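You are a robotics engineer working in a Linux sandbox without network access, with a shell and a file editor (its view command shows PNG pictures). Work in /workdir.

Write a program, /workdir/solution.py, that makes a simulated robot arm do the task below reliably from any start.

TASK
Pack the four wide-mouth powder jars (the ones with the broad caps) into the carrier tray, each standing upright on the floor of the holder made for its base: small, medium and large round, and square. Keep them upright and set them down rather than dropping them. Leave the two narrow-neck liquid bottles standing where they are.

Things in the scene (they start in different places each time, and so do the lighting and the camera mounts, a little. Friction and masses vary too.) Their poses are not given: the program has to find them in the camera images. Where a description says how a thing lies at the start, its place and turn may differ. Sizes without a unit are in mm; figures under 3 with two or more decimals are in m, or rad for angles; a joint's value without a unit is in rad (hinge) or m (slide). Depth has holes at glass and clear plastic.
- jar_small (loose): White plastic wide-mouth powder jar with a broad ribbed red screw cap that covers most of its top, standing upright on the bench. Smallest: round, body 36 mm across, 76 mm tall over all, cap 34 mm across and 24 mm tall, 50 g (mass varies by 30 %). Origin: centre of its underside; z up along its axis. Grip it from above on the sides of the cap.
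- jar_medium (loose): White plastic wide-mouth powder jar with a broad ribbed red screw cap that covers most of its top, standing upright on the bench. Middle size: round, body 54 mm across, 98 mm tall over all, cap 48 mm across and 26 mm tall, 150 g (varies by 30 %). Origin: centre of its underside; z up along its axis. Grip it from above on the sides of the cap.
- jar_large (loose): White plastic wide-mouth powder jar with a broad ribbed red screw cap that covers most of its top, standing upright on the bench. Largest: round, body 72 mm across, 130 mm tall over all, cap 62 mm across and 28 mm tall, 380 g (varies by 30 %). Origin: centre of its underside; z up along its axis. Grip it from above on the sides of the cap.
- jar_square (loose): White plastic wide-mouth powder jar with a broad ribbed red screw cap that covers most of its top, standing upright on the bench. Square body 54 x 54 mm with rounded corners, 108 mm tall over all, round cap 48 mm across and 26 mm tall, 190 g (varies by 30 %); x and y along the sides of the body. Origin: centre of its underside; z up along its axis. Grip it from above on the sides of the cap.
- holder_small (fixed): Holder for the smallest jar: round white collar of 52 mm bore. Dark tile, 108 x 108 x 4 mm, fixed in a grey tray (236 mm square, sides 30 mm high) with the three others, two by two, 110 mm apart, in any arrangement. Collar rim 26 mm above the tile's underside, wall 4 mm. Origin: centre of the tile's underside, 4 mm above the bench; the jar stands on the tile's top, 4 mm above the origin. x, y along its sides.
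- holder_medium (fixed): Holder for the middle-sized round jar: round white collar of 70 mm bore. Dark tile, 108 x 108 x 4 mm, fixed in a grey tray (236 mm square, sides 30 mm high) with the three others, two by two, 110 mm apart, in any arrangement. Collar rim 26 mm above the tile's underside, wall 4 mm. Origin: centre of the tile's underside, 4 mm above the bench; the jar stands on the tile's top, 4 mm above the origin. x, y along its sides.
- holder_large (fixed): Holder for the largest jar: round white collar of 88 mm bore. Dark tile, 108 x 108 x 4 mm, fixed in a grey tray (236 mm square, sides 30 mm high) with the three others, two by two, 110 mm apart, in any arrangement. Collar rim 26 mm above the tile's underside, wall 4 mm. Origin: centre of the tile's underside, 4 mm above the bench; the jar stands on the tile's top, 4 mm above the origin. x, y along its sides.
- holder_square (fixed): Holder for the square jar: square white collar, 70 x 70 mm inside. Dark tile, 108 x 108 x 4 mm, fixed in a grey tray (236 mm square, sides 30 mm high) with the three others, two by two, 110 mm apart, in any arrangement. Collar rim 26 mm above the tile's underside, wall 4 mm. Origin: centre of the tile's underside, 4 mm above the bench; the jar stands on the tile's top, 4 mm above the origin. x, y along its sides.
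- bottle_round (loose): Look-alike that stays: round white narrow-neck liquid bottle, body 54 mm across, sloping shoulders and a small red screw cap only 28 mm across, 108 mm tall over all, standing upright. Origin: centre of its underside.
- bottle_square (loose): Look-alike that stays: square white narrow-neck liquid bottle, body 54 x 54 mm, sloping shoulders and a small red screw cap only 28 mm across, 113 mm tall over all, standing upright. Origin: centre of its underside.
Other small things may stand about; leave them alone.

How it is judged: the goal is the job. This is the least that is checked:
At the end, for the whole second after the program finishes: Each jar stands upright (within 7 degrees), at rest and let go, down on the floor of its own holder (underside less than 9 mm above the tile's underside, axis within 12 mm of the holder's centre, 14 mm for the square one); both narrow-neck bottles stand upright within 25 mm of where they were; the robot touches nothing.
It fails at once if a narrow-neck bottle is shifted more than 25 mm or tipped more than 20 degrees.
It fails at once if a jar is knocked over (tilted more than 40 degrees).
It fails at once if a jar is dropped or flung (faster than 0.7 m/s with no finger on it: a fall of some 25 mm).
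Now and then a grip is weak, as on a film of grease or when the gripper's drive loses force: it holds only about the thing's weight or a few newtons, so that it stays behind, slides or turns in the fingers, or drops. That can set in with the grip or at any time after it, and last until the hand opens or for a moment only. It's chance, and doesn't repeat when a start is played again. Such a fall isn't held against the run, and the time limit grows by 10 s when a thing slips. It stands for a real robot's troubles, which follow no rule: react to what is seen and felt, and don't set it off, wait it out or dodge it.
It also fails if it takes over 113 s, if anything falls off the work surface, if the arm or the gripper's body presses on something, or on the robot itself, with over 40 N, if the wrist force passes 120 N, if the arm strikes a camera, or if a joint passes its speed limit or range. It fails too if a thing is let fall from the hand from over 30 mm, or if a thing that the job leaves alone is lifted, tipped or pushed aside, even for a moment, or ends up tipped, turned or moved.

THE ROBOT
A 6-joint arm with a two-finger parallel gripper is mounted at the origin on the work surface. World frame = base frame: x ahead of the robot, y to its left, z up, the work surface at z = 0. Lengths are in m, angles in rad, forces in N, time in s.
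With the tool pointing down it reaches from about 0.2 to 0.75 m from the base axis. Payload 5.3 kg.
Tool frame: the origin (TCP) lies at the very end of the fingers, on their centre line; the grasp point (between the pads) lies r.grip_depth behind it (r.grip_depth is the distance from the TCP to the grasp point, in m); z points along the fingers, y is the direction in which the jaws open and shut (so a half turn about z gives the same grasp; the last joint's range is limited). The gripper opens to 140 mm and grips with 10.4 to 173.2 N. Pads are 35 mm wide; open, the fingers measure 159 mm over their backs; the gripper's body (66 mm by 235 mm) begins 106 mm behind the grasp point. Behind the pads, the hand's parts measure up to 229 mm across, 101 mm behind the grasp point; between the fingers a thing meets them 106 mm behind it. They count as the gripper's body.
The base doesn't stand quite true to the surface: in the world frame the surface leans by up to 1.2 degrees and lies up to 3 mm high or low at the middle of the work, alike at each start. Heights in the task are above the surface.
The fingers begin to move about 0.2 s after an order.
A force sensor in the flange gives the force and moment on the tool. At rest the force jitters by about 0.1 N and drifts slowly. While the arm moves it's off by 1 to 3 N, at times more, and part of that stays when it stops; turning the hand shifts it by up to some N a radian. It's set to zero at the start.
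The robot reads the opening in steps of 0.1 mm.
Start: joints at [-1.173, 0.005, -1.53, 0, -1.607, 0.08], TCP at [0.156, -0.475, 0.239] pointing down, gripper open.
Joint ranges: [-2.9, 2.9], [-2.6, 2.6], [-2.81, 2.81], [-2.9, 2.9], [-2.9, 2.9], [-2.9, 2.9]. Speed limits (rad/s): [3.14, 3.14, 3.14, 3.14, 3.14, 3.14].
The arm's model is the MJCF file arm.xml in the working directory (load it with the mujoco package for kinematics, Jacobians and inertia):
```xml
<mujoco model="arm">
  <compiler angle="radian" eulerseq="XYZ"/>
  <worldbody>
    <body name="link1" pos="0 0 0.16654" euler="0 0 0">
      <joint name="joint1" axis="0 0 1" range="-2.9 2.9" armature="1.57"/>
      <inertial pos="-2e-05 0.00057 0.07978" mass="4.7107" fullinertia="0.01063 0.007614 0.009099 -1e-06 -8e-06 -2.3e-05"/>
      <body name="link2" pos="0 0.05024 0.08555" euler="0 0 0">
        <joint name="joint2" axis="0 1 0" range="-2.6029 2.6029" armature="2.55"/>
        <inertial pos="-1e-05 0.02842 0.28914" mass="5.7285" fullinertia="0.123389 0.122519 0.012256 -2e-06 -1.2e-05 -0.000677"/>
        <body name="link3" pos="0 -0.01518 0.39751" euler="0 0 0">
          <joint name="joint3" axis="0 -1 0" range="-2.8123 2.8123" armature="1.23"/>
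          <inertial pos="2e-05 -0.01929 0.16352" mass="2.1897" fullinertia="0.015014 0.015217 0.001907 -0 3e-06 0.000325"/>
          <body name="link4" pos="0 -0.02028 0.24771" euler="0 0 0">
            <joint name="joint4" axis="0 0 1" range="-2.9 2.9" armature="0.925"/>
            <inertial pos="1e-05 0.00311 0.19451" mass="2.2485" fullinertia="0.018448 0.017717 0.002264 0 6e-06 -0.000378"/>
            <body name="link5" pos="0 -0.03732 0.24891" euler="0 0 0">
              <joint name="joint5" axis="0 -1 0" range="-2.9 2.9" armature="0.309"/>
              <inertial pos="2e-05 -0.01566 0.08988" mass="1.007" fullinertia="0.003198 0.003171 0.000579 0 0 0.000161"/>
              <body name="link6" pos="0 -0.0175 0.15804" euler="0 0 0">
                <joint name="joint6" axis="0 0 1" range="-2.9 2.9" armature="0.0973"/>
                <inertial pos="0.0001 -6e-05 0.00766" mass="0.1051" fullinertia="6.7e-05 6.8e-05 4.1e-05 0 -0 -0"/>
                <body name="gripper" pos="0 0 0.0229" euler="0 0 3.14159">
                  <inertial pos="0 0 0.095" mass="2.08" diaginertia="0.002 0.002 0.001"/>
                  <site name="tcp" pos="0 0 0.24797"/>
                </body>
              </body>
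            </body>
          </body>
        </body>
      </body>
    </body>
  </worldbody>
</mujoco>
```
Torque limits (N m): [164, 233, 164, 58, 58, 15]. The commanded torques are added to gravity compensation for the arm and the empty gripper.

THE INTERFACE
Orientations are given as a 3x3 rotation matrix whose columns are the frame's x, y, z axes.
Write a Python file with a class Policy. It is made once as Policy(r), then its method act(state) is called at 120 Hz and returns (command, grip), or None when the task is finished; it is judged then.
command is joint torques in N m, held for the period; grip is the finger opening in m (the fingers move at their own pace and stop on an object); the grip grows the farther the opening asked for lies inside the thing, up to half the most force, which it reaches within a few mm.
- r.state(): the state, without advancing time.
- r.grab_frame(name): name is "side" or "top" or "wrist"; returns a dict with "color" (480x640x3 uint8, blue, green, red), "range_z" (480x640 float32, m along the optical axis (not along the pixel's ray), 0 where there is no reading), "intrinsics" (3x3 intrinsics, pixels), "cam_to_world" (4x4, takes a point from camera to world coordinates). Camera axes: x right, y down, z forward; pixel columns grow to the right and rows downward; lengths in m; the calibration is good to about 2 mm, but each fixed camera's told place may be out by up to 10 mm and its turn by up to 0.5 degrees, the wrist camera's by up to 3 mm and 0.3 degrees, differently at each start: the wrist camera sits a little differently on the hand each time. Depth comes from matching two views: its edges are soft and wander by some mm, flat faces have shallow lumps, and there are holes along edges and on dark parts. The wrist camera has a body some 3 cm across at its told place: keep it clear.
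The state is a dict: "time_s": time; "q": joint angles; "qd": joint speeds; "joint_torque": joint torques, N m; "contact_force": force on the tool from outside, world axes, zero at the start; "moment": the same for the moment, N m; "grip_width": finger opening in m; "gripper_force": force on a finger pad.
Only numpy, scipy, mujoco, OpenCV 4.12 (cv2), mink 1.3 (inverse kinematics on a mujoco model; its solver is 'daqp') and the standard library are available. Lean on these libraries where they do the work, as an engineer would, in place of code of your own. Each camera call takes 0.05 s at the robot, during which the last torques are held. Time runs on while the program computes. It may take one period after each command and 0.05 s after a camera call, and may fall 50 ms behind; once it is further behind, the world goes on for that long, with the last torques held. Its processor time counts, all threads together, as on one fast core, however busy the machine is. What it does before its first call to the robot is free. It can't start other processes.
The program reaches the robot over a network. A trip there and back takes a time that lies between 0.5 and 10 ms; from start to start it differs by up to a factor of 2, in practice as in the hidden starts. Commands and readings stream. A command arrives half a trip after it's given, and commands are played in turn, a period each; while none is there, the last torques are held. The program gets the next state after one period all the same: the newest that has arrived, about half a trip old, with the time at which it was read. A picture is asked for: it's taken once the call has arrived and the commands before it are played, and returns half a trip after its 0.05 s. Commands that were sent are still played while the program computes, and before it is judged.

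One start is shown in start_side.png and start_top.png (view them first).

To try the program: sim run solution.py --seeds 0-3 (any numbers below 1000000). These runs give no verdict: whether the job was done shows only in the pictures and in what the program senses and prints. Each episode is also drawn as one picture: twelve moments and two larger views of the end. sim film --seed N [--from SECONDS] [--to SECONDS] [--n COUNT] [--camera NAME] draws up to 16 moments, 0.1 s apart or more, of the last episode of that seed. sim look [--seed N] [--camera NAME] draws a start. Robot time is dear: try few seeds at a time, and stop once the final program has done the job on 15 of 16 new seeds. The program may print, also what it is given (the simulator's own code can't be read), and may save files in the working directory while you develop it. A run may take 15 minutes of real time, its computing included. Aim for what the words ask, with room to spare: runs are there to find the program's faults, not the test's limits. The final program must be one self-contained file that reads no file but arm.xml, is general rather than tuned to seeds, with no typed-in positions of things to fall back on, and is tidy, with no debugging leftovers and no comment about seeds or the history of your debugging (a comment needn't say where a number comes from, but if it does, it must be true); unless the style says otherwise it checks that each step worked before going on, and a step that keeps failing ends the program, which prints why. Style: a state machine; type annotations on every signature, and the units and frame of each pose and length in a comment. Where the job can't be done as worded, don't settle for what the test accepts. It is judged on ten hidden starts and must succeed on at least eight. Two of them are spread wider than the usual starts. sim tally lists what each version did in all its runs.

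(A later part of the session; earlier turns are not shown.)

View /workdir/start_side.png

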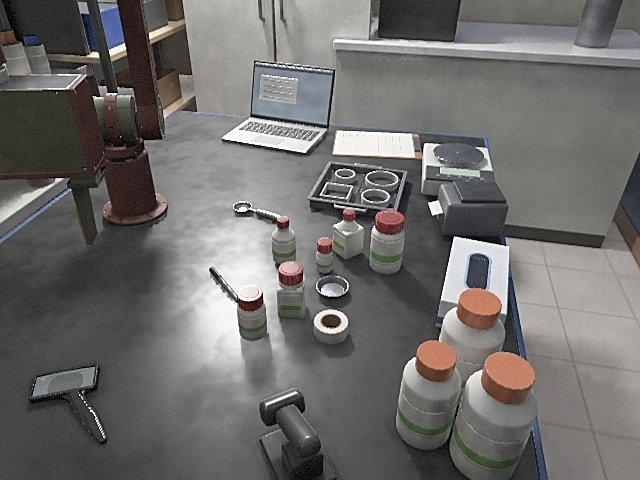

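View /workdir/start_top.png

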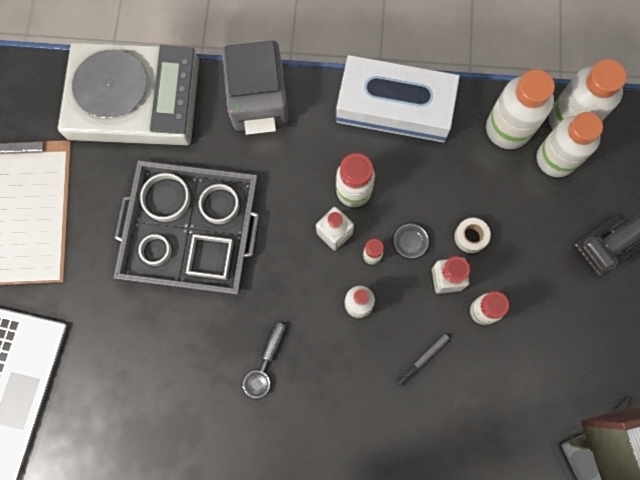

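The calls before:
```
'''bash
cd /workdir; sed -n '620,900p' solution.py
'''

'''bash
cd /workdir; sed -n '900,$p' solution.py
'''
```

```text
    COULOMB = np.array([8.0, 16.4, 10.8, 4.1, 4.1, 0.75])      # N m
    STIFFNESS, DAMPING = 800.0, 40.0                           # 1 / s^2, 1 / s

    def __init__(self) -> None:
        self.model = mujoco.MjModel.from_xml_path("arm.xml")
        self.model.opt.gravity[:] = 0  # the robot compensates gravity itself
        self.model.jnt_range[:] += [0.1, -0.1]  # rad kept clear of the stops
        self.data = mujoco.MjData(self.model)
        self.configuration = mink.Configuration(self.model)
        self.task = mink.FrameTask("tcp", "site", position_cost=1.0, orientation_cost=0.5)
        self.limits = [mink.ConfigurationLimit(self.model)]
        self.friction = 0.9 * self.COULOMB  # N m, adapted while moving
        self.q, self.qd, self.qdd = np.zeros(6), np.zeros(6), np.zeros(6)  # the reference
        self.resting = True

    def forward(self, q: Array) -> Array:
        """Tool pose at joint angles q."""
        self.configuration.update(q)
        return self.configuration.get_transform_frame_to_world("tcp", "site").as_matrix()

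    def inverse(self, pose: Array, q: Array) -> Array | None:
        """Joint angles near q that give the tool pose, or None if there are none."""
        self.configuration.update(q)
        self.task.set_target(mink.SE3.from_matrix(pose))
        for _ in range(25):
            if np.abs(self.task.compute_error(self.configuration)).max() < 5e-5:
                return self.configuration.q
            step = mink.solve_ik(self.configuration, [self.task], 1.0, "daqp", 1e-6,
                                 limits=self.limits)
            self.configuration.integrate_inplace(step / max(1.0, np.abs(step).max() / 0.5), 1.0)
        return None

    def joint_path(self, poses: Iterable[Array]) -> Array | None:
        """Joint angles from the reference on through tool poses; None if there is no smooth way."""
        joints = [self.q]
        for pose in poses:
            q = self.inverse(pose, joints[-1])
            wrist = apply(pose, np.array([0.0, 0.0, -0.43]))  # m; must stay clear of the base
            if q is None or np.abs(q - joints[-1]).max() > 0.6 or np.hypot(*wrist[:2]) < 0.2:
                return None
            joints.append(q)
        return np.array(joints)

    def torque(self, q: Array, qd: Array) -> Array:
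        """Joint torques (N m) that follow the reference, given the measured joints."""
        error = self.q - q
        self.data.qpos[:], self.data.qvel[:] = q, self.qd
        self.data.qacc[:] = self.qdd + self.STIFFNESS * error + self.DAMPING * (self.qd - qd)
        mujoco.mj_inverse(self.model, self.data)
        torque = self.data.qfrc_inverse.copy()
        if not self.resting:
            moving = np.abs(self.qd) > 0.03
            feedback = torque - self.inertial_torque()
            self.friction += 1.5 * self.PERIOD * moving * np.sign(self.qd) * feedback
            self.friction = np.clip(self.friction, 0.4 * self.COULOMB, 1.8 * self.COULOMB)
            direction = np.clip((self.qd + 0.02 * np.clip(self.qdd, -0.5, 0.5) + 8 * error) / 0.004, -1, 1)
            torque += 0.95 * self.friction * direction + self.VISCOUS * self.qd
        return np.clip(torque, -0.8 * self.TORQUE_LIMIT, 0.8 * self.TORQUE_LIMIT)

    def inertial_torque(self) -> Array:
        """The torques (N m) that the reference motion needs without friction."""
        self.data.qacc[:] = self.qdd
        mujoco.mj_inverse(self.model, self.data)
        return self.data.qfrc_inverse


def tool_angles(pose: Array) -> Array:
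    """Yaw, pitch and roll (rad) away from pointing down, with the yaw as the wrist can reach it."""
    angles = Rotation.from_matrix(pose[:3, :3] @ DOWN).as_euler("ZYX")
    bearing = heading(pose[:2, 3])
    angles[0] = bearing + wrap(angles[0] - bearing)
    return angles


def sweep(start: Array, end: Array, line: Array | None = None) -> list[Array]:
    """Tool poses from start to end along a line of points (m), straight if None.

    The yaw changes evenly relative to the arm's bearing, so the last joint moves one way only.
    """
    first, last = (tool_angles(pose) - [heading(pose[:2, 3]), 0, 0] for pose in (start, end))
    if line is None:
        line = resample(np.array([start[:3, 3], end[:3, 3]]), 0.03)
    shares = np.linspace(0, 1, max(len(line), int(np.abs(last - first).max() / 0.15) + 3))
    positions = CubicSpline(np.linspace(0, 1, len(line)), line)(shares)
    angles = first + np.outer(shares, last - first)
    angles[:, 0] += np.arctan2(positions[:, 1], positions[:, 0])
    rotations = Rotation.from_euler("ZYX", angles).as_matrix()
    return [make_pose(p, rotation @ DOWN) for p, rotation in zip(positions, rotations)]


# ------------------------------------------------------------------------------ the state machine

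class State(Enum):
    SURVEY = auto()
    CALIBRATE = auto()
    CHOOSE = auto()
    LOCATE = auto()
    GRASP = auto()
    LIFT = auto()
    CARRY = auto()
    LOWER = auto()
    RELEASE = auto()
    INSPECT = auto()
    STEADY = auto()  # after a slip, with the jar still in the hand
    SEARCH = auto()  # after losing the jar
    REVIEW = auto()
    DONE = auto()


class Hold(IntEnum):
    """What the fingers feel."""
    NONE = 0
    WEAK = 1
    FIRM = 2


Step = Generator[None, None, State]   # yields once per control period, returns the next state
Action = Generator[None, None, Any]   # part of a step


class Policy:
    def __init__(self, r: Any) -> None:
        self.robot = r
        self.arm = Arm()
        self.sensed = r.state()
        self.arm.q = np.array(self.sensed["q"])
        self.grip = FULL_OPEN                    # m, ordered opening
        self.bench = np.eye(4)                   # bench pose in the world frame
        self.camera_error = np.zeros(3)          # m, tool frame: told minus true wrist camera place
        self.top_view: View | None = None
        self.tray: Tray | None = None
        self.clutter = np.empty((0, 3))          # m, points on things other than the containers
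        self.poses: dict[Kind, Array] = {}       # last known pose of each container
        self.packed: set[Kind] = set()
        self.jar = JARS[0]                       # the jar being worked on
        self.held = np.eye(4)                    # its pose in the tool frame while gripped
        self.as_gripped = np.eye(4)              # the same at the moment of gripping
        self.expected_hold = Hold.NONE           # a move stops if the hold falls below this
        self.goal = np.eye(4)                    # where it is to stand: its holder or a bare spot
        self.handled: set[Kind] = set()          # jars that may no longer be as first seen
        self.bumped = False                      # whether the last move ended on a force limit
        self.failures: Counter[tuple[State, Kind]] = Counter()
        self.state = State.SURVEY
        self.machine = self.run()

    def act(self, state: dict[str, Any]) -> tuple[Array, float] | None:
        self.sensed = state
        try:
            next(self.machine)
        except StopIteration:
            return None
        return self.arm.torque(np.asarray(state["q"]), np.asarray(state["qd"])), self.grip

    def run(self) -> Action:
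        steps: dict[State, Callable[[], Step]] = {
            State.SURVEY: self.survey, State.CALIBRATE: self.calibrate, State.CHOOSE: self.choose,
            State.LOCATE: self.locate, State.GRASP: self.grasp, State.LIFT: self.lift,
            State.CARRY: self.carry, State.LOWER: self.lower, State.RELEASE: self.release,
            State.INSPECT: self.inspect, State.STEADY: self.steady, State.SEARCH: self.search,
            State.REVIEW: self.review}
        try:
            while self.state is not State.DONE:
                self.state = yield from steps[self.state]()
            print(f"{self.now:.1f} s: all four jars stand in their holders")
        except Failure as failure:
            print(f"{self.now:.1f} s: gave up in {self.state.name}: {failure}")

    def retry(self, reason: str, then: State) -> State:
        """Count a failure of the present step and name the state that deals with it."""
        self.failures[self.state, self.jar] += 1
        if self.failures[self.state, self.jar] >= MAX_TRIES:
            raise Failure(f"{reason} ({MAX_TRIES} failures)")
        print(f"{self.now:.1f} s: {self.state.name}: {reason}")
        return then

    # ---- states

    def survey(self) -> Step:
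        """Find the containers and the tray, roughly, from above."""
        yield from self.wait(0.05)
        frame = self.robot.grab_frame("top")
        self.bench = fit_bench([frame], 0.004)
        self.top_view = View(frame, np.linalg.inv(self.bench))
        self.poses, self.tray = find_containers(self.top_view), find_tray(self.top_view)
        for kind in JARS:
            if kind not in self.poses:
                return self.retry(f"the {kind.name} is not in view", State.SURVEY)
        if self.tray is None:
            return self.retry("the tray is not in view", State.SURVEY)
        return State.CALIBRATE

    def calibrate(self) -> Step:
        """Measure bench and tray with the wrist camera, and bring the rough map into line.

        The tray is seen twice, half a turn apart, so the camera's mounting error shows and cancels.
        """
        middle = np.mean([pose[:2, 3] for pose in self.poses.values()], axis=0)
        frames, tools = [], []
        for xy, z, side in ((middle, SURVEY_Z + 0.07, 1), (self.tray.centre, SURVEY_Z, 1),
                            (self.tray.centre, SURVEY_Z, -1)):
            yield from self.move(self.viewpoint(xy, z, heading(xy) - side * np.pi / 2))
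            frames.append((yield from self.snap()))
            tools.append(self.tool())
        self.bench = fit_bench(frames, 0.002)
        views = [View(frame, np.linalg.inv(self.bench)) for frame in frames]
        one, other = (refine_tray(view, self.tray) for view in views[1:])
        if not (one and other and one.slots == other.slots
                and np.linalg.norm(one.centre - other.centre) < 0.02):
            return self.retry("the collars don't match in the close views", State.CALIBRATE)
        error = np.array([*(one.centre - other.centre) / 2, 0.0]) @ tools[1][:3, :3]
        self.camera_error += error
        tray = Tray((one.centre + other.centre) / 2, (one.yaw + other.yaw) / 2, one.slots)

        rough = np.array([pose[:2, 3] for pose in self.poses.values()])
        pairs = [(self.tray.centre + d, tray.centre + d) for d in SLOTS]
        for cap in standing_caps(views[0]):
            seen = (cap.centre - tools[0][:3, :3] @ error)[:2]
            gaps = np.linalg.norm(rough + tray.centre - self.tray.centre - seen, axis=1)
            if gaps.min() < 0.015:
                pairs.append((rough[gaps.argmin()], seen))
        shift = fit_shift(*np.array(pairs).transpose(1, 0, 2))
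        clutter = find_clutter(self.top_view, self.poses.values(), self.tray)
        self.clutter = np.vstack([apply(shift, clutter), tray.points()])
        self.poses = {kind: shift @ pose for kind, pose in self.poses.items()}
        self.tray = tray
        return State.CHOOSE

    def choose(self) -> Step:
        """Take next the jar that can be carried lowest; among equals, fill the far holders first."""
        yield
        waiting = [kind for kind in JARS if kind not in self.packed]
        if not waiting:
            return State.REVIEW
        middle = np.mean([self.poses[kind][:2, 3] for kind in waiting], axis=0)

        def rank(kind: Kind) -> tuple[float, float]:
            seat = self.tray.seat(kind)[:2, 3]
            level = Router(self.obstacles(kind)).lowest(kind, self.poses[kind][:2, 3], seat)[0]
            return level, -float(np.linalg.norm(seat - middle))

        self.jar = min(waiting, key=rank)
        return State.LOCATE

    def locate(self) -> Step:
        """Measure the jar from close above, and make sure that it is the one meant and at rest."""
        jar, pose = self.jar, self.poses[self.jar]
        if tilt(pose) < UPRIGHT:
            self.grip = self.opening()
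            yield from self.travel(self.best_grasp())
        else:
            self.grip = FULL_OPEN
            yield from self.survey_point(apply(pose, np.array([0, 0, jar.height / 2]))[:2], HOVER_Z)
        view = yield from self.look()
        self.update_neighbours(view)
        if self.is_seated(view, jar):
            return State.INSPECT
        found = self.find(view, jar, cap_top(jar, pose), 0.03)
        if found is None:
            return self.retry(f"the {jar.name} isn't where it was expected", State.SEARCH)
        self.poses[jar] = found
        if jar in self.handled:
            if np.linalg.norm(cap_top(jar, found) - cap_top(jar, pose)) > 0.006:
                return self.retry(f"the {jar.name} is still moving", State.LOCATE)
        elif abs(found[2, 3]) > 0.005:
            twin = min(JARS, key=Cap(cap_top(jar, found), found[:3, 2], jar.cap).mismatch)
            self.poses[jar], self.poses[twin] = self.poses[twin], at_height(found, 0.0)
            return self.retry(f"this jar's height isn't the {jar.name}'s", State.LOCATE)
        return State.GRASP

    def grasp(self) -> Step:
        """Come down round the cap and close on it."""
        self.grip = self.opening()
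        target = self.best_grasp()
        yield from self.travel(target)
        self.handled.add(self.jar)
        if not (yield from self.move(target, speed=0.1, force_limit=BUMP)):
            return self.retry(f"the hand met something above the {self.jar.name}", State.SEARCH)
        self.grip = self.jar.cap - SQUEEZE
        yield from self.wait(1.0, until=self.firm)
        yield from self.wait(0.1)
        if not self.firm() or self.sensed["grip_width"] > self.jar.cap + 0.004:
```

```text
        if not self.firm() or self.sensed["grip_width"] > self.jar.cap + 0.004:
            return self.retry(f"no firm grip on the {self.jar.name}'s cap", State.SEARCH)
        self.held = self.as_gripped = self.in_hand(self.poses[self.jar])
        self.goal, self.expected_hold = self.tray.seat(self.jar), Hold.FIRM
        return State.LIFT

    def lift(self) -> Step:
        """Raise the jar to its carrying level and check that it came along unmoved."""
        level, _ = self.plan_route()
        arrived = yield from self.move(self.raised(level), speed=0.12)
        if not arrived or (yield from self.measure_held()) > MAX_SLIDE:
            return self.retry(f"the grip on the {self.jar.name} gave on lifting", State.STEADY)
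        return State.CARRY

    def carry(self) -> Step:
        """Take the jar to above its goal."""
        level, line = self.plan_route()
        start = self.tool()
        end = at_height(self.best_goal(), level) @ np.linalg.inv(self.held)
        line = np.c_[line, np.zeros(len(line))]
        line += np.linspace(start[:3, 3] - line[0], end[:3, 3] - line[-1], len(line))
        if not (yield from self.follow(sweep(start, end, line), speed=0.2)):
            return self.retry(f"the grip on the {self.jar.name} gave on the way", State.STEADY)
        return State.LOWER

    def lower(self) -> Step:
        """Line the jar up with its goal and lower it until the floor is felt."""
        floor = self.goal[2, 3]
        yield from self.measure_held()
        self.expected_hold = self.hold()
        if self.expected_hold is Hold.NONE:
            return self.retry(f"the {self.jar.name} fell", State.SEARCH)
        goal, tool_in_jar = self.best_goal(), np.linalg.inv(self.held)
        level = self.poses[self.jar][2, 3]
        above = at_height(goal, level) @ tool_in_jar
        legs = []  # height of the jar's underside (m), speed (m/s), force limit (N)
        if np.abs(above - self.tool())[:, :3].max() > 0.02 or self.distance_to(goal) > 0.0015:
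            legs.append((level, 0.05, None))
        if level > CARRY_LEVELS[1]:
            legs.append((CARRY_LEVELS[0], 0.08, BUMP))
        if level > floor + 0.006:
            legs.append((floor + 0.004, 0.04, BUMP))
        legs.append((floor - 0.004, 0.015, TOUCH))
        for z, speed, force_limit in legs:
            if not (yield from self.move(at_height(goal, z) @ tool_in_jar, speed, force_limit)):
                break
        yield from self.measure_held()
        if self.hold() is Hold.NONE:
            return self.retry(f"the {self.jar.name} fell", State.SEARCH)
        gap = self.poses[self.jar][2, 3] - floor
        if gap < 0.0025 or (self.bumped and gap < 0.006):
            return State.RELEASE
        if not self.bumped:
            return self.retry(f"the {self.jar.name} slid on lowering", State.LOWER)
        # Something is in the way: note it, stand the jar on the bench and start afresh with it.
        self.clutter = np.vstack([self.clutter, self.poses[self.jar][:3, 3]])
        self.goal = self.parking()
        return self.retry(f"the {self.jar.name} landed {gap:.3f} m too high", State.LIFT)

    def release(self) -> Step:
        """Let go and rise clear."""
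        yield from self.let_go()
        return State.INSPECT if self.bound_for_holder() else State.LOCATE

    def inspect(self) -> Step:
        """Check that the jar stands in its holder."""
        if not self.is_seated((yield from self.look()), self.jar):
            return self.retry(f"the {self.jar.name} isn't seated", State.SEARCH)
        self.packed.add(self.jar)
        return State.CHOOSE

    def steady(self) -> Step:
        """Go on if the hold is still good; else head for the nearest place to stand the jar."""
        slid = yield from self.measure_held()
        self.expected_hold = self.hold()
        if self.expected_hold is Hold.NONE:
            return State.SEARCH
        if self.expected_hold is Hold.WEAK or slid > MAX_SLIDE:
            spot = self.parking()
            if self.distance_to(spot) < self.distance_to(self.goal):
                self.goal = spot
            self.as_gripped = self.held
        there = self.distance_to(self.goal) < 0.004 and tilt(self.poses[self.jar]) < UPRIGHT
        return State.LOWER if there else State.LIFT

    def search(self) -> Step:
        """Clear the empty hand and look for the jar: below, then from higher up, then round about."""
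        last = cap_top(self.jar, self.poses[self.jar])
        yield from self.let_go()
        ring = [last[:2] + 0.16 * turn(yaw)[:2, 0] for yaw in np.arange(5) * 0.4 * np.pi]
        for xy in [None, last[:2], *ring]:
            if xy is not None:
                self.grip = FULL_OPEN
                yield from self.survey_point(xy, SURVEY_Z + 0.05)
            view = yield from self.look()
            pose = self.find(view, self.jar, last, 0.5)
            if pose is not None:
                self.poses[self.jar] = pose
                return State.LOCATE
        raise Failure(f"the {self.jar.name} is nowhere to be seen")

    def review(self) -> Step:
        """Check all four holders once more in one picture."""
        self.grip = FULL_OPEN
        yield from self.survey_point(self.tray.centre, SURVEY_Z + 0.08)
        view = yield from self.look()
        for kind in JARS:
            if not self.is_seated(view, kind):
                self.jar = kind
                self.packed.discard(kind)
                return self.retry(f"the {kind.name} isn't seen seated", State.LOCATE)
        return State.DONE

    # ---- sensing

    @property
    def now(self) -> float:
        return float(self.sensed["time_s"])

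    def tool(self) -> Array:
        """The measured tool pose."""
        return np.linalg.inv(self.bench) @ self.arm.forward(np.asarray(self.sensed["q"]))

    def snap(self) -> Action:
        """Take a wrist picture (a Frame), corrected for the camera's mounting error."""
        yield from self.wait(0.03)
        frame = dict(self.robot.grab_frame("wrist"))
        error = self.arm.forward(np.asarray(self.sensed["q"]))[:3, :3] @ self.camera_error
        frame["cam_to_world"] = make_pose(-error, np.eye(3)) @ frame["cam_to_world"]
        yield
        return frame

    def look(self) -> Action:
        """Take a wrist picture and return it as a View."""
        return View((yield from self.snap()), np.linalg.inv(self.bench))

    def hold(self) -> Hold:
        force, width = self.sensed["gripper_force"], self.sensed["grip_width"]
        if self.grip > self.jar.cap or force < 0.05 or width < self.jar.cap - 0.6 * SQUEEZE:
            return Hold.NONE
        return Hold.FIRM if force > FIRM_GRIP else Hold.WEAK

    def firm(self) -> bool:
        return self.hold() is Hold.FIRM

    def find(self, view: View, kind: Kind, top: Array, within: float) -> Array | None:
        """Pose of a jar whose cap's top is within a distance (m) of the given point."""
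        others = cKDTree([cap_top(other, pose) for other, pose in self.poses.items() if other != kind])
        blobs = red_blobs(view, max(top[2] + 0.05, 0.18))
        middles = [np.median(view.points[blob & view.smooth], axis=0) for blob in blobs]
        gaps = [np.linalg.norm(middle - top) for middle in middles]
        near = [blobs[i] for i in np.argsort(gaps)
                if gaps[i] < within + kind.cap / 2 and others.query(middles[i])[0] > 0.025]
        for blob, measure in itertools.product(near[:3], (measure_upright, measure_tumbled)):
            pose = measure(view, blob, kind)
            if pose is not None and np.linalg.norm(cap_top(kind, pose) - top) < within:
                return pose
        return None

    def in_hand(self, pose: Array) -> Array:
        """A gripped jar's pose in the tool frame, given that the pads centre and square its cap."""
        held = np.linalg.inv(self.tool()) @ pose
        top, axis = cap_top(self.jar, held) * [1, 0, 1], held[:3, 2] * [1, 0, 1]
        rotation = Rotation.align_vectors([axis], [held[:3, 2]])[0].as_matrix() @ held[:3, :3]
        return make_pose(top - self.jar.height * rotation[:, 2], rotation)

    def measure_held(self) -> Action:
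        """Measure the jar in the hand; returns how far (m) its cap has moved since it was gripped."""
        view = yield from self.look()
        pose = self.find(view, self.jar, cap_top(self.jar, self.tool() @ self.held), 0.035)
        yield
        if pose is not None and self.hold() is not Hold.NONE:
            self.held = self.in_hand(pose)
        self.poses[self.jar] = self.tool() @ self.held
        return np.linalg.norm(cap_top(self.jar, self.held) - cap_top(self.jar, self.as_gripped))

    def is_seated(self, view: View, kind: Kind) -> bool:
        """Whether the jar is seen upright on the floor of its holder; notes its pose if so."""
        top = cap_top(kind, self.tray.seat(kind))
        pose = self.find(view, kind, top, 0.011)
        if pose is None or abs(pose[2, 3] - FLOOR_Z) > 0.004 or tilt(pose) > np.radians(5):
            return False
        self.poses[kind] = pose
        return True

    def update_neighbours(self, view: View) -> None:
        """Correct the places of the other standing containers that a close view shows."""
        for cap, kind in itertools.product(standing_caps(view), self.poses.keys() - {self.jar}):
            near = np.linalg.norm(cap.centre - cap_top(kind, self.poses[kind])) < 0.012
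            if near and cap.mismatch(kind) < 0.004:
                self.poses[kind] = standing_pose(cap)

    # ---- planning

    def obstacles(self, leave_out: Kind | None) -> Array:
        """Points (m) on everything known, bar one container."""
        return np.vstack([self.clutter] + [apply(pose, container_points(kind))
                                           for kind, pose in self.poses.items() if kind != leave_out])

    def opening(self) -> float:
        """The finger opening (m) for going round the present jar's cap."""
        return self.jar.cap + (2 * JAW_GAP if tilt(self.poses[self.jar]) < FALLEN else JAW_GAP)

    def bound_for_holder(self) -> bool:
        return bool(self.goal[2, 3] > 0)

    def distance_to(self, place: Array) -> float:
        """Level distance (m) from the held jar's underside to a pose."""
        return float(np.linalg.norm((self.tool() @ self.held - place)[:2, 3]))

    def parking(self) -> Array:
        """Pose of the held jar standing on the nearest bare spot of the bench."""
        spot = Router(self.obstacles(self.jar)).bare_spot(self.jar, (self.tool() @ self.held)[:2, 3])
        return make_pose([*spot, 0.0], np.eye(3))

    def raised(self, level: float) -> Array:
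        """The tool pose, straight above or below, that has the jar's lowest point at a level (m)."""
        tool = self.tool()
        lowest = apply(tool @ self.held, container_points(self.jar))[:, 2].min()
        return at_height(tool, tool[2, 3] + level - lowest)

    def plan_route(self) -> tuple[float, Array]:
        """Carrying level (m) and line of xy points (m) to the goal; high if a slanted hand needs it."""
        start, goal = (self.tool() @ self.held)[:2, 3], self.goal[:2, 3]
        if max(slant(self.tool()), slant(np.linalg.inv(self.held))) > UPRIGHT:
            return TURNING_Z, np.linspace(start, goal, 12)
        return Router(self.obstacles(self.jar)).route(self.jar, start, goal)

    def viewpoint(self, xy: Array, z: float, yaw: float) -> Array:
        """Tool pose at height z (m) that shows the point xy (m) clear of the fingers."""
        return make_pose(np.array([*xy, z]) - 0.06 * turn(yaw)[:, 0], turn(yaw) @ DOWN)

    def best_pose(self, options: list[tuple[Array, float]]) -> Array:
        """Of tool poses, each with a bonus (m), the reachable one with most room and least turning."""
        now, obstacles = self.tool(), self.obstacles(self.jar)
        spread = 0.2 if max(slant(tool) for tool, _ in options) < UPRIGHT else 0.5  # m
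        obstacles = obstacles[np.linalg.norm(obstacles[:, :2] - options[0][0][:2, 3], axis=1) < spread]
        rooms = np.array([hand_room(tool, self.opening(), obstacles) for tool, _ in options])
        turning = np.array([np.abs(tool_angles(tool) - tool_angles(now)).sum() for tool, _ in options])
        twist = np.abs([wrap(tool_angles(tool)[0] - heading(tool[:2, 3])) for tool, _ in options])
        scores = (np.minimum(rooms, 0.02) - 0.003 * turning - 0.01 * np.maximum(twist - 1.8, 0)
                  + [bonus for _, bonus in options])
        for index in np.argsort(-scores):
            tool = options[index][0]
            highest = tool[2, 3] + (TURNING_Z if slant(tool) > UPRIGHT else 0.0)  # m
            above = at_height(tool, max(now[2, 3], highest))
            way = sweep(now, above) + sweep(above, tool)
            if rooms[index] > 0.001 and self.arm.joint_path(self.bench @ way) is not None:
                return tool
        raise Failure(f"the hand has no clear, reachable pose for the {self.jar.name}")

    def best_grasp(self) -> Array:
        """Tool pose with the pads on the sides of the cap.

        A jar that lies over is gripped at an angle to its axis, which shares the turn to upright
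        between the hand's slant when picking it up and its slant when setting it down.
        """
        pose = self.poses[self.jar]
        neck = self.jar.height - self.jar.cap_height + TIP_MARGIN  # m up the jar's axis
        options = []
        if tilt(pose) < FALLEN:
            first = tool_angles(self.tool())[0] - heading(pose[:3, 0])
            for yaw in first + np.arange(24) * np.pi / 12:
                tool = pose @ make_pose([0, 0, neck], turn(yaw) @ DOWN)
                if abs(tool[2, 1]) < 0.15:  # the hand comes straight down, so the jaws must be level
                    options.append((tool, 0.0))
        if tilt(pose) > np.radians(25):
            lying = Rotation.from_euler("ZY", [heading(pose[:3, 2]), tilt(pose)])  # its x points down
            frame = make_pose(pose[:3, 3], lying.as_matrix())
            # sink: m from the jar's axis down to the fingertips; back: m out towards the cap's top
            for angle, (sink, back), flip in itertools.product(
                    np.radians([25, 35, 45, 55, 65, 75]),
                    ((0.008, 0.0), (0.003, 0.0), (-0.002, 0.0), (0.008, 0.007), (0.003, 0.007)),
                    (0.0, np.pi)):
                rotation = Rotation.from_euler("Y", -angle).as_matrix() @ turn(flip) @ DOWN
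                tips = [sink, 0.0, neck + back + PAD_WIDTH / 2 * np.sin(angle)]
                tool = frame @ make_pose(tips, rotation)
                if slant(tool) < np.radians(65):
                    options.append((tool, 1.5 * (sink - back) - 0.02 * max(slant(tool), angle)))
        if not options:
            raise Failure(f"the {self.jar.name} stands on its cap")
        return self.best_pose(options)

    def best_goal(self) -> Array:
        """Pose of the held jar at its goal, turned as suits the hand."""
        if self.jar.square and self.bound_for_holder():
            yaws = self.tray.yaw + np.arange(4) * np.pi / 2
        else:
            yaws = (tool_angles(self.tool())[0] - tool_angles(np.linalg.inv(self.held))[0]
                    + np.arange(24) * np.pi / 12)
        tool_in_jar = np.linalg.inv(self.held)
        return self.best_pose([(make_pose(self.goal[:3, 3], turn(yaw)) @ tool_in_jar, 0.0)
                               for yaw in yaws]) @ self.held

    # ---- moving

    def wait(self, duration: float, until: Callable[[], bool] | None = None) -> Action:
        """Let up to duration (s) pass."""
        yield
        end = self.now + duration
        while self.now < end and not (until and until()):
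            yield

    def let_go(self) -> Action:
        """Open the fingers, rise to the hovering height and point straight down."""
        self.expected_hold = Hold.NONE
        self.grip = max(self.opening(), min(self.sensed["grip_width"] + 0.004, FULL_OPEN))

        def opened() -> bool:
            return self.sensed["grip_width"] > self.grip - 0.002

        yield from self.wait(2.0, until=opened)
        if not opened():
            raise Failure("the fingers don't open")
        tool = self.tool()
        yield from self.move(at_height(tool, max(tool[2, 3], HOVER_Z + 0.06 * slant(tool))), 0.2)
        if slant(tool) > np.radians(2):
            yaw = tool_angles(tool)[0]
            yield from self.move(make_pose(self.tool()[:3, 3], turn(yaw) @ DOWN))

    def survey_point(self, xy: Array, z: float) -> Action:
        """Bring the wrist camera over a point xy (m), with the fingertips at height z (m) or above."""
        bearing, radius = heading(xy), np.clip(np.hypot(*xy), REACH[0] + 0.07, REACH[1])
        yaw = bearing + np.clip(wrap(tool_angles(self.tool())[0] - bearing), -1.6, 1.6)
        yield from self.travel(self.viewpoint(radius * turn(bearing)[:2, 0], z, yaw))

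    def travel(self, target: Array) -> Action:
        """Take the empty hand, over everything on the way, to a tool pose or to above it."""
        tool, obstacles = self.tool(), self.obstacles(None)
        track = cKDTree(resample(np.array([tool[:2, 3], target[:2, 3]]), 0.02))
        tall = obstacles[obstacles[:, 2] > HOVER_Z - 0.025]
        tall = tall[track.query(tall[:, :2])[0] < 0.075 + self.grip / 4 + 0.2 * slant(target), 2]
        z = tall.max(initial=HOVER_Z - 0.025) + 0.025 + 0.03 * slant(target)
        if tool[2, 3] < z - 0.005:
            yield from self.move(at_height(tool, z))
        target = at_height(target, max(z, target[2, 3]))
        if np.abs(target - self.tool()).max() > 0.004:
            yield from self.move(target)

    def move(self, target: Array, speed: float = 0.45, force_limit: float | None = None) -> Action:
        """Go straight to a tool pose; see follow."""
        start = np.linalg.inv(self.bench) @ self.arm.forward(self.arm.q)
        return (yield from self.follow(sweep(start, target), speed, force_limit))

    def follow(self, tools: list[Array], speed: float, force_limit: float | None = None) -> Action:
        """Run through tool poses at up to a speed (m/s); returns whether the end was reached.

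        Stops sharply if the upward force grows by force_limit (N), gently if the grip gives.
        """
        arm, joints = self.arm, self.arm.joint_path(self.bench @ tools[1:])
        if joints is None:
            raise Failure(f"the tool can't reach {tools[-1][:3, 3].round(3)}")
        path = CubicSpline(np.linspace(0, 1, len(joints)), joints)
        length = np.linalg.norm(np.diff([tool[:3, 3] for tool in tools], axis=0), axis=1).sum()
        swing = np.abs(path(np.linspace(0, 1, 50), 1)).max()  # rad
        effort = max(1.5 * length / ACCELERATION, 0.4 * swing)  # s^2, least ramp time x cruise time
        cruise = max(length / speed, swing / (1.2 if self.expected_hold else 1.8), 1.05 * effort ** 0.5, 0.2)
        ramp = max(effort / cruise, 0.15)
        duration = cruise + ramp
        pace = CubicHermiteSpline([0, ramp, cruise, duration], [0, 1 / cruise, 1 / cruise, 0], [0] * 4)
        progress = pace.antiderivative()

        def steer(share: float, rate: float, gain: float) -> None:
            arm.q, arm.qd = path(share), path(share, 1) * rate
            arm.qdd = path(share, 2) * rate ** 2 + path(share, 1) * gain

        forces = []
        for _ in range(7):
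            yield
            forces.append(self.sensed["contact_force"][2])
        ceiling = np.mean(forces) + (force_limit or np.inf)
        began, share, rate, stopped, arm.resting = self.now, 0.0, 0.0, False, False
        while self.now - began < duration:
            self.bumped = self.sensed["contact_force"][2] > ceiling
            stopped = self.bumped or self.hold() < self.expected_hold
            if stopped:
                break
            elapsed = self.now - began
            share, rate = float(progress(elapsed)), float(pace(elapsed))
            steer(share, rate, float(pace(elapsed, 1)))
            yield
        if stopped:
            braking = 5.0 if self.bumped else 1.5  # m/s^2
            periods = 2 + int(rate * max(length, 0.2 * swing) / braking / arm.PERIOD)
            for left in range(periods - 1, -1, -1):
                share = min(share + rate * left / periods * arm.PERIOD, 1.0)
                steer(share, rate * left / periods, -rate / (periods * arm.PERIOD))
                yield
        steer(share if stopped else 1.0, 0.0, 0.0)
        if self.bumped:
            arm.q = np.array(self.sensed["q"])
        else:
            yield from self.wait(0.05)
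        arm.resting = True
        yield
        return not stopped
```

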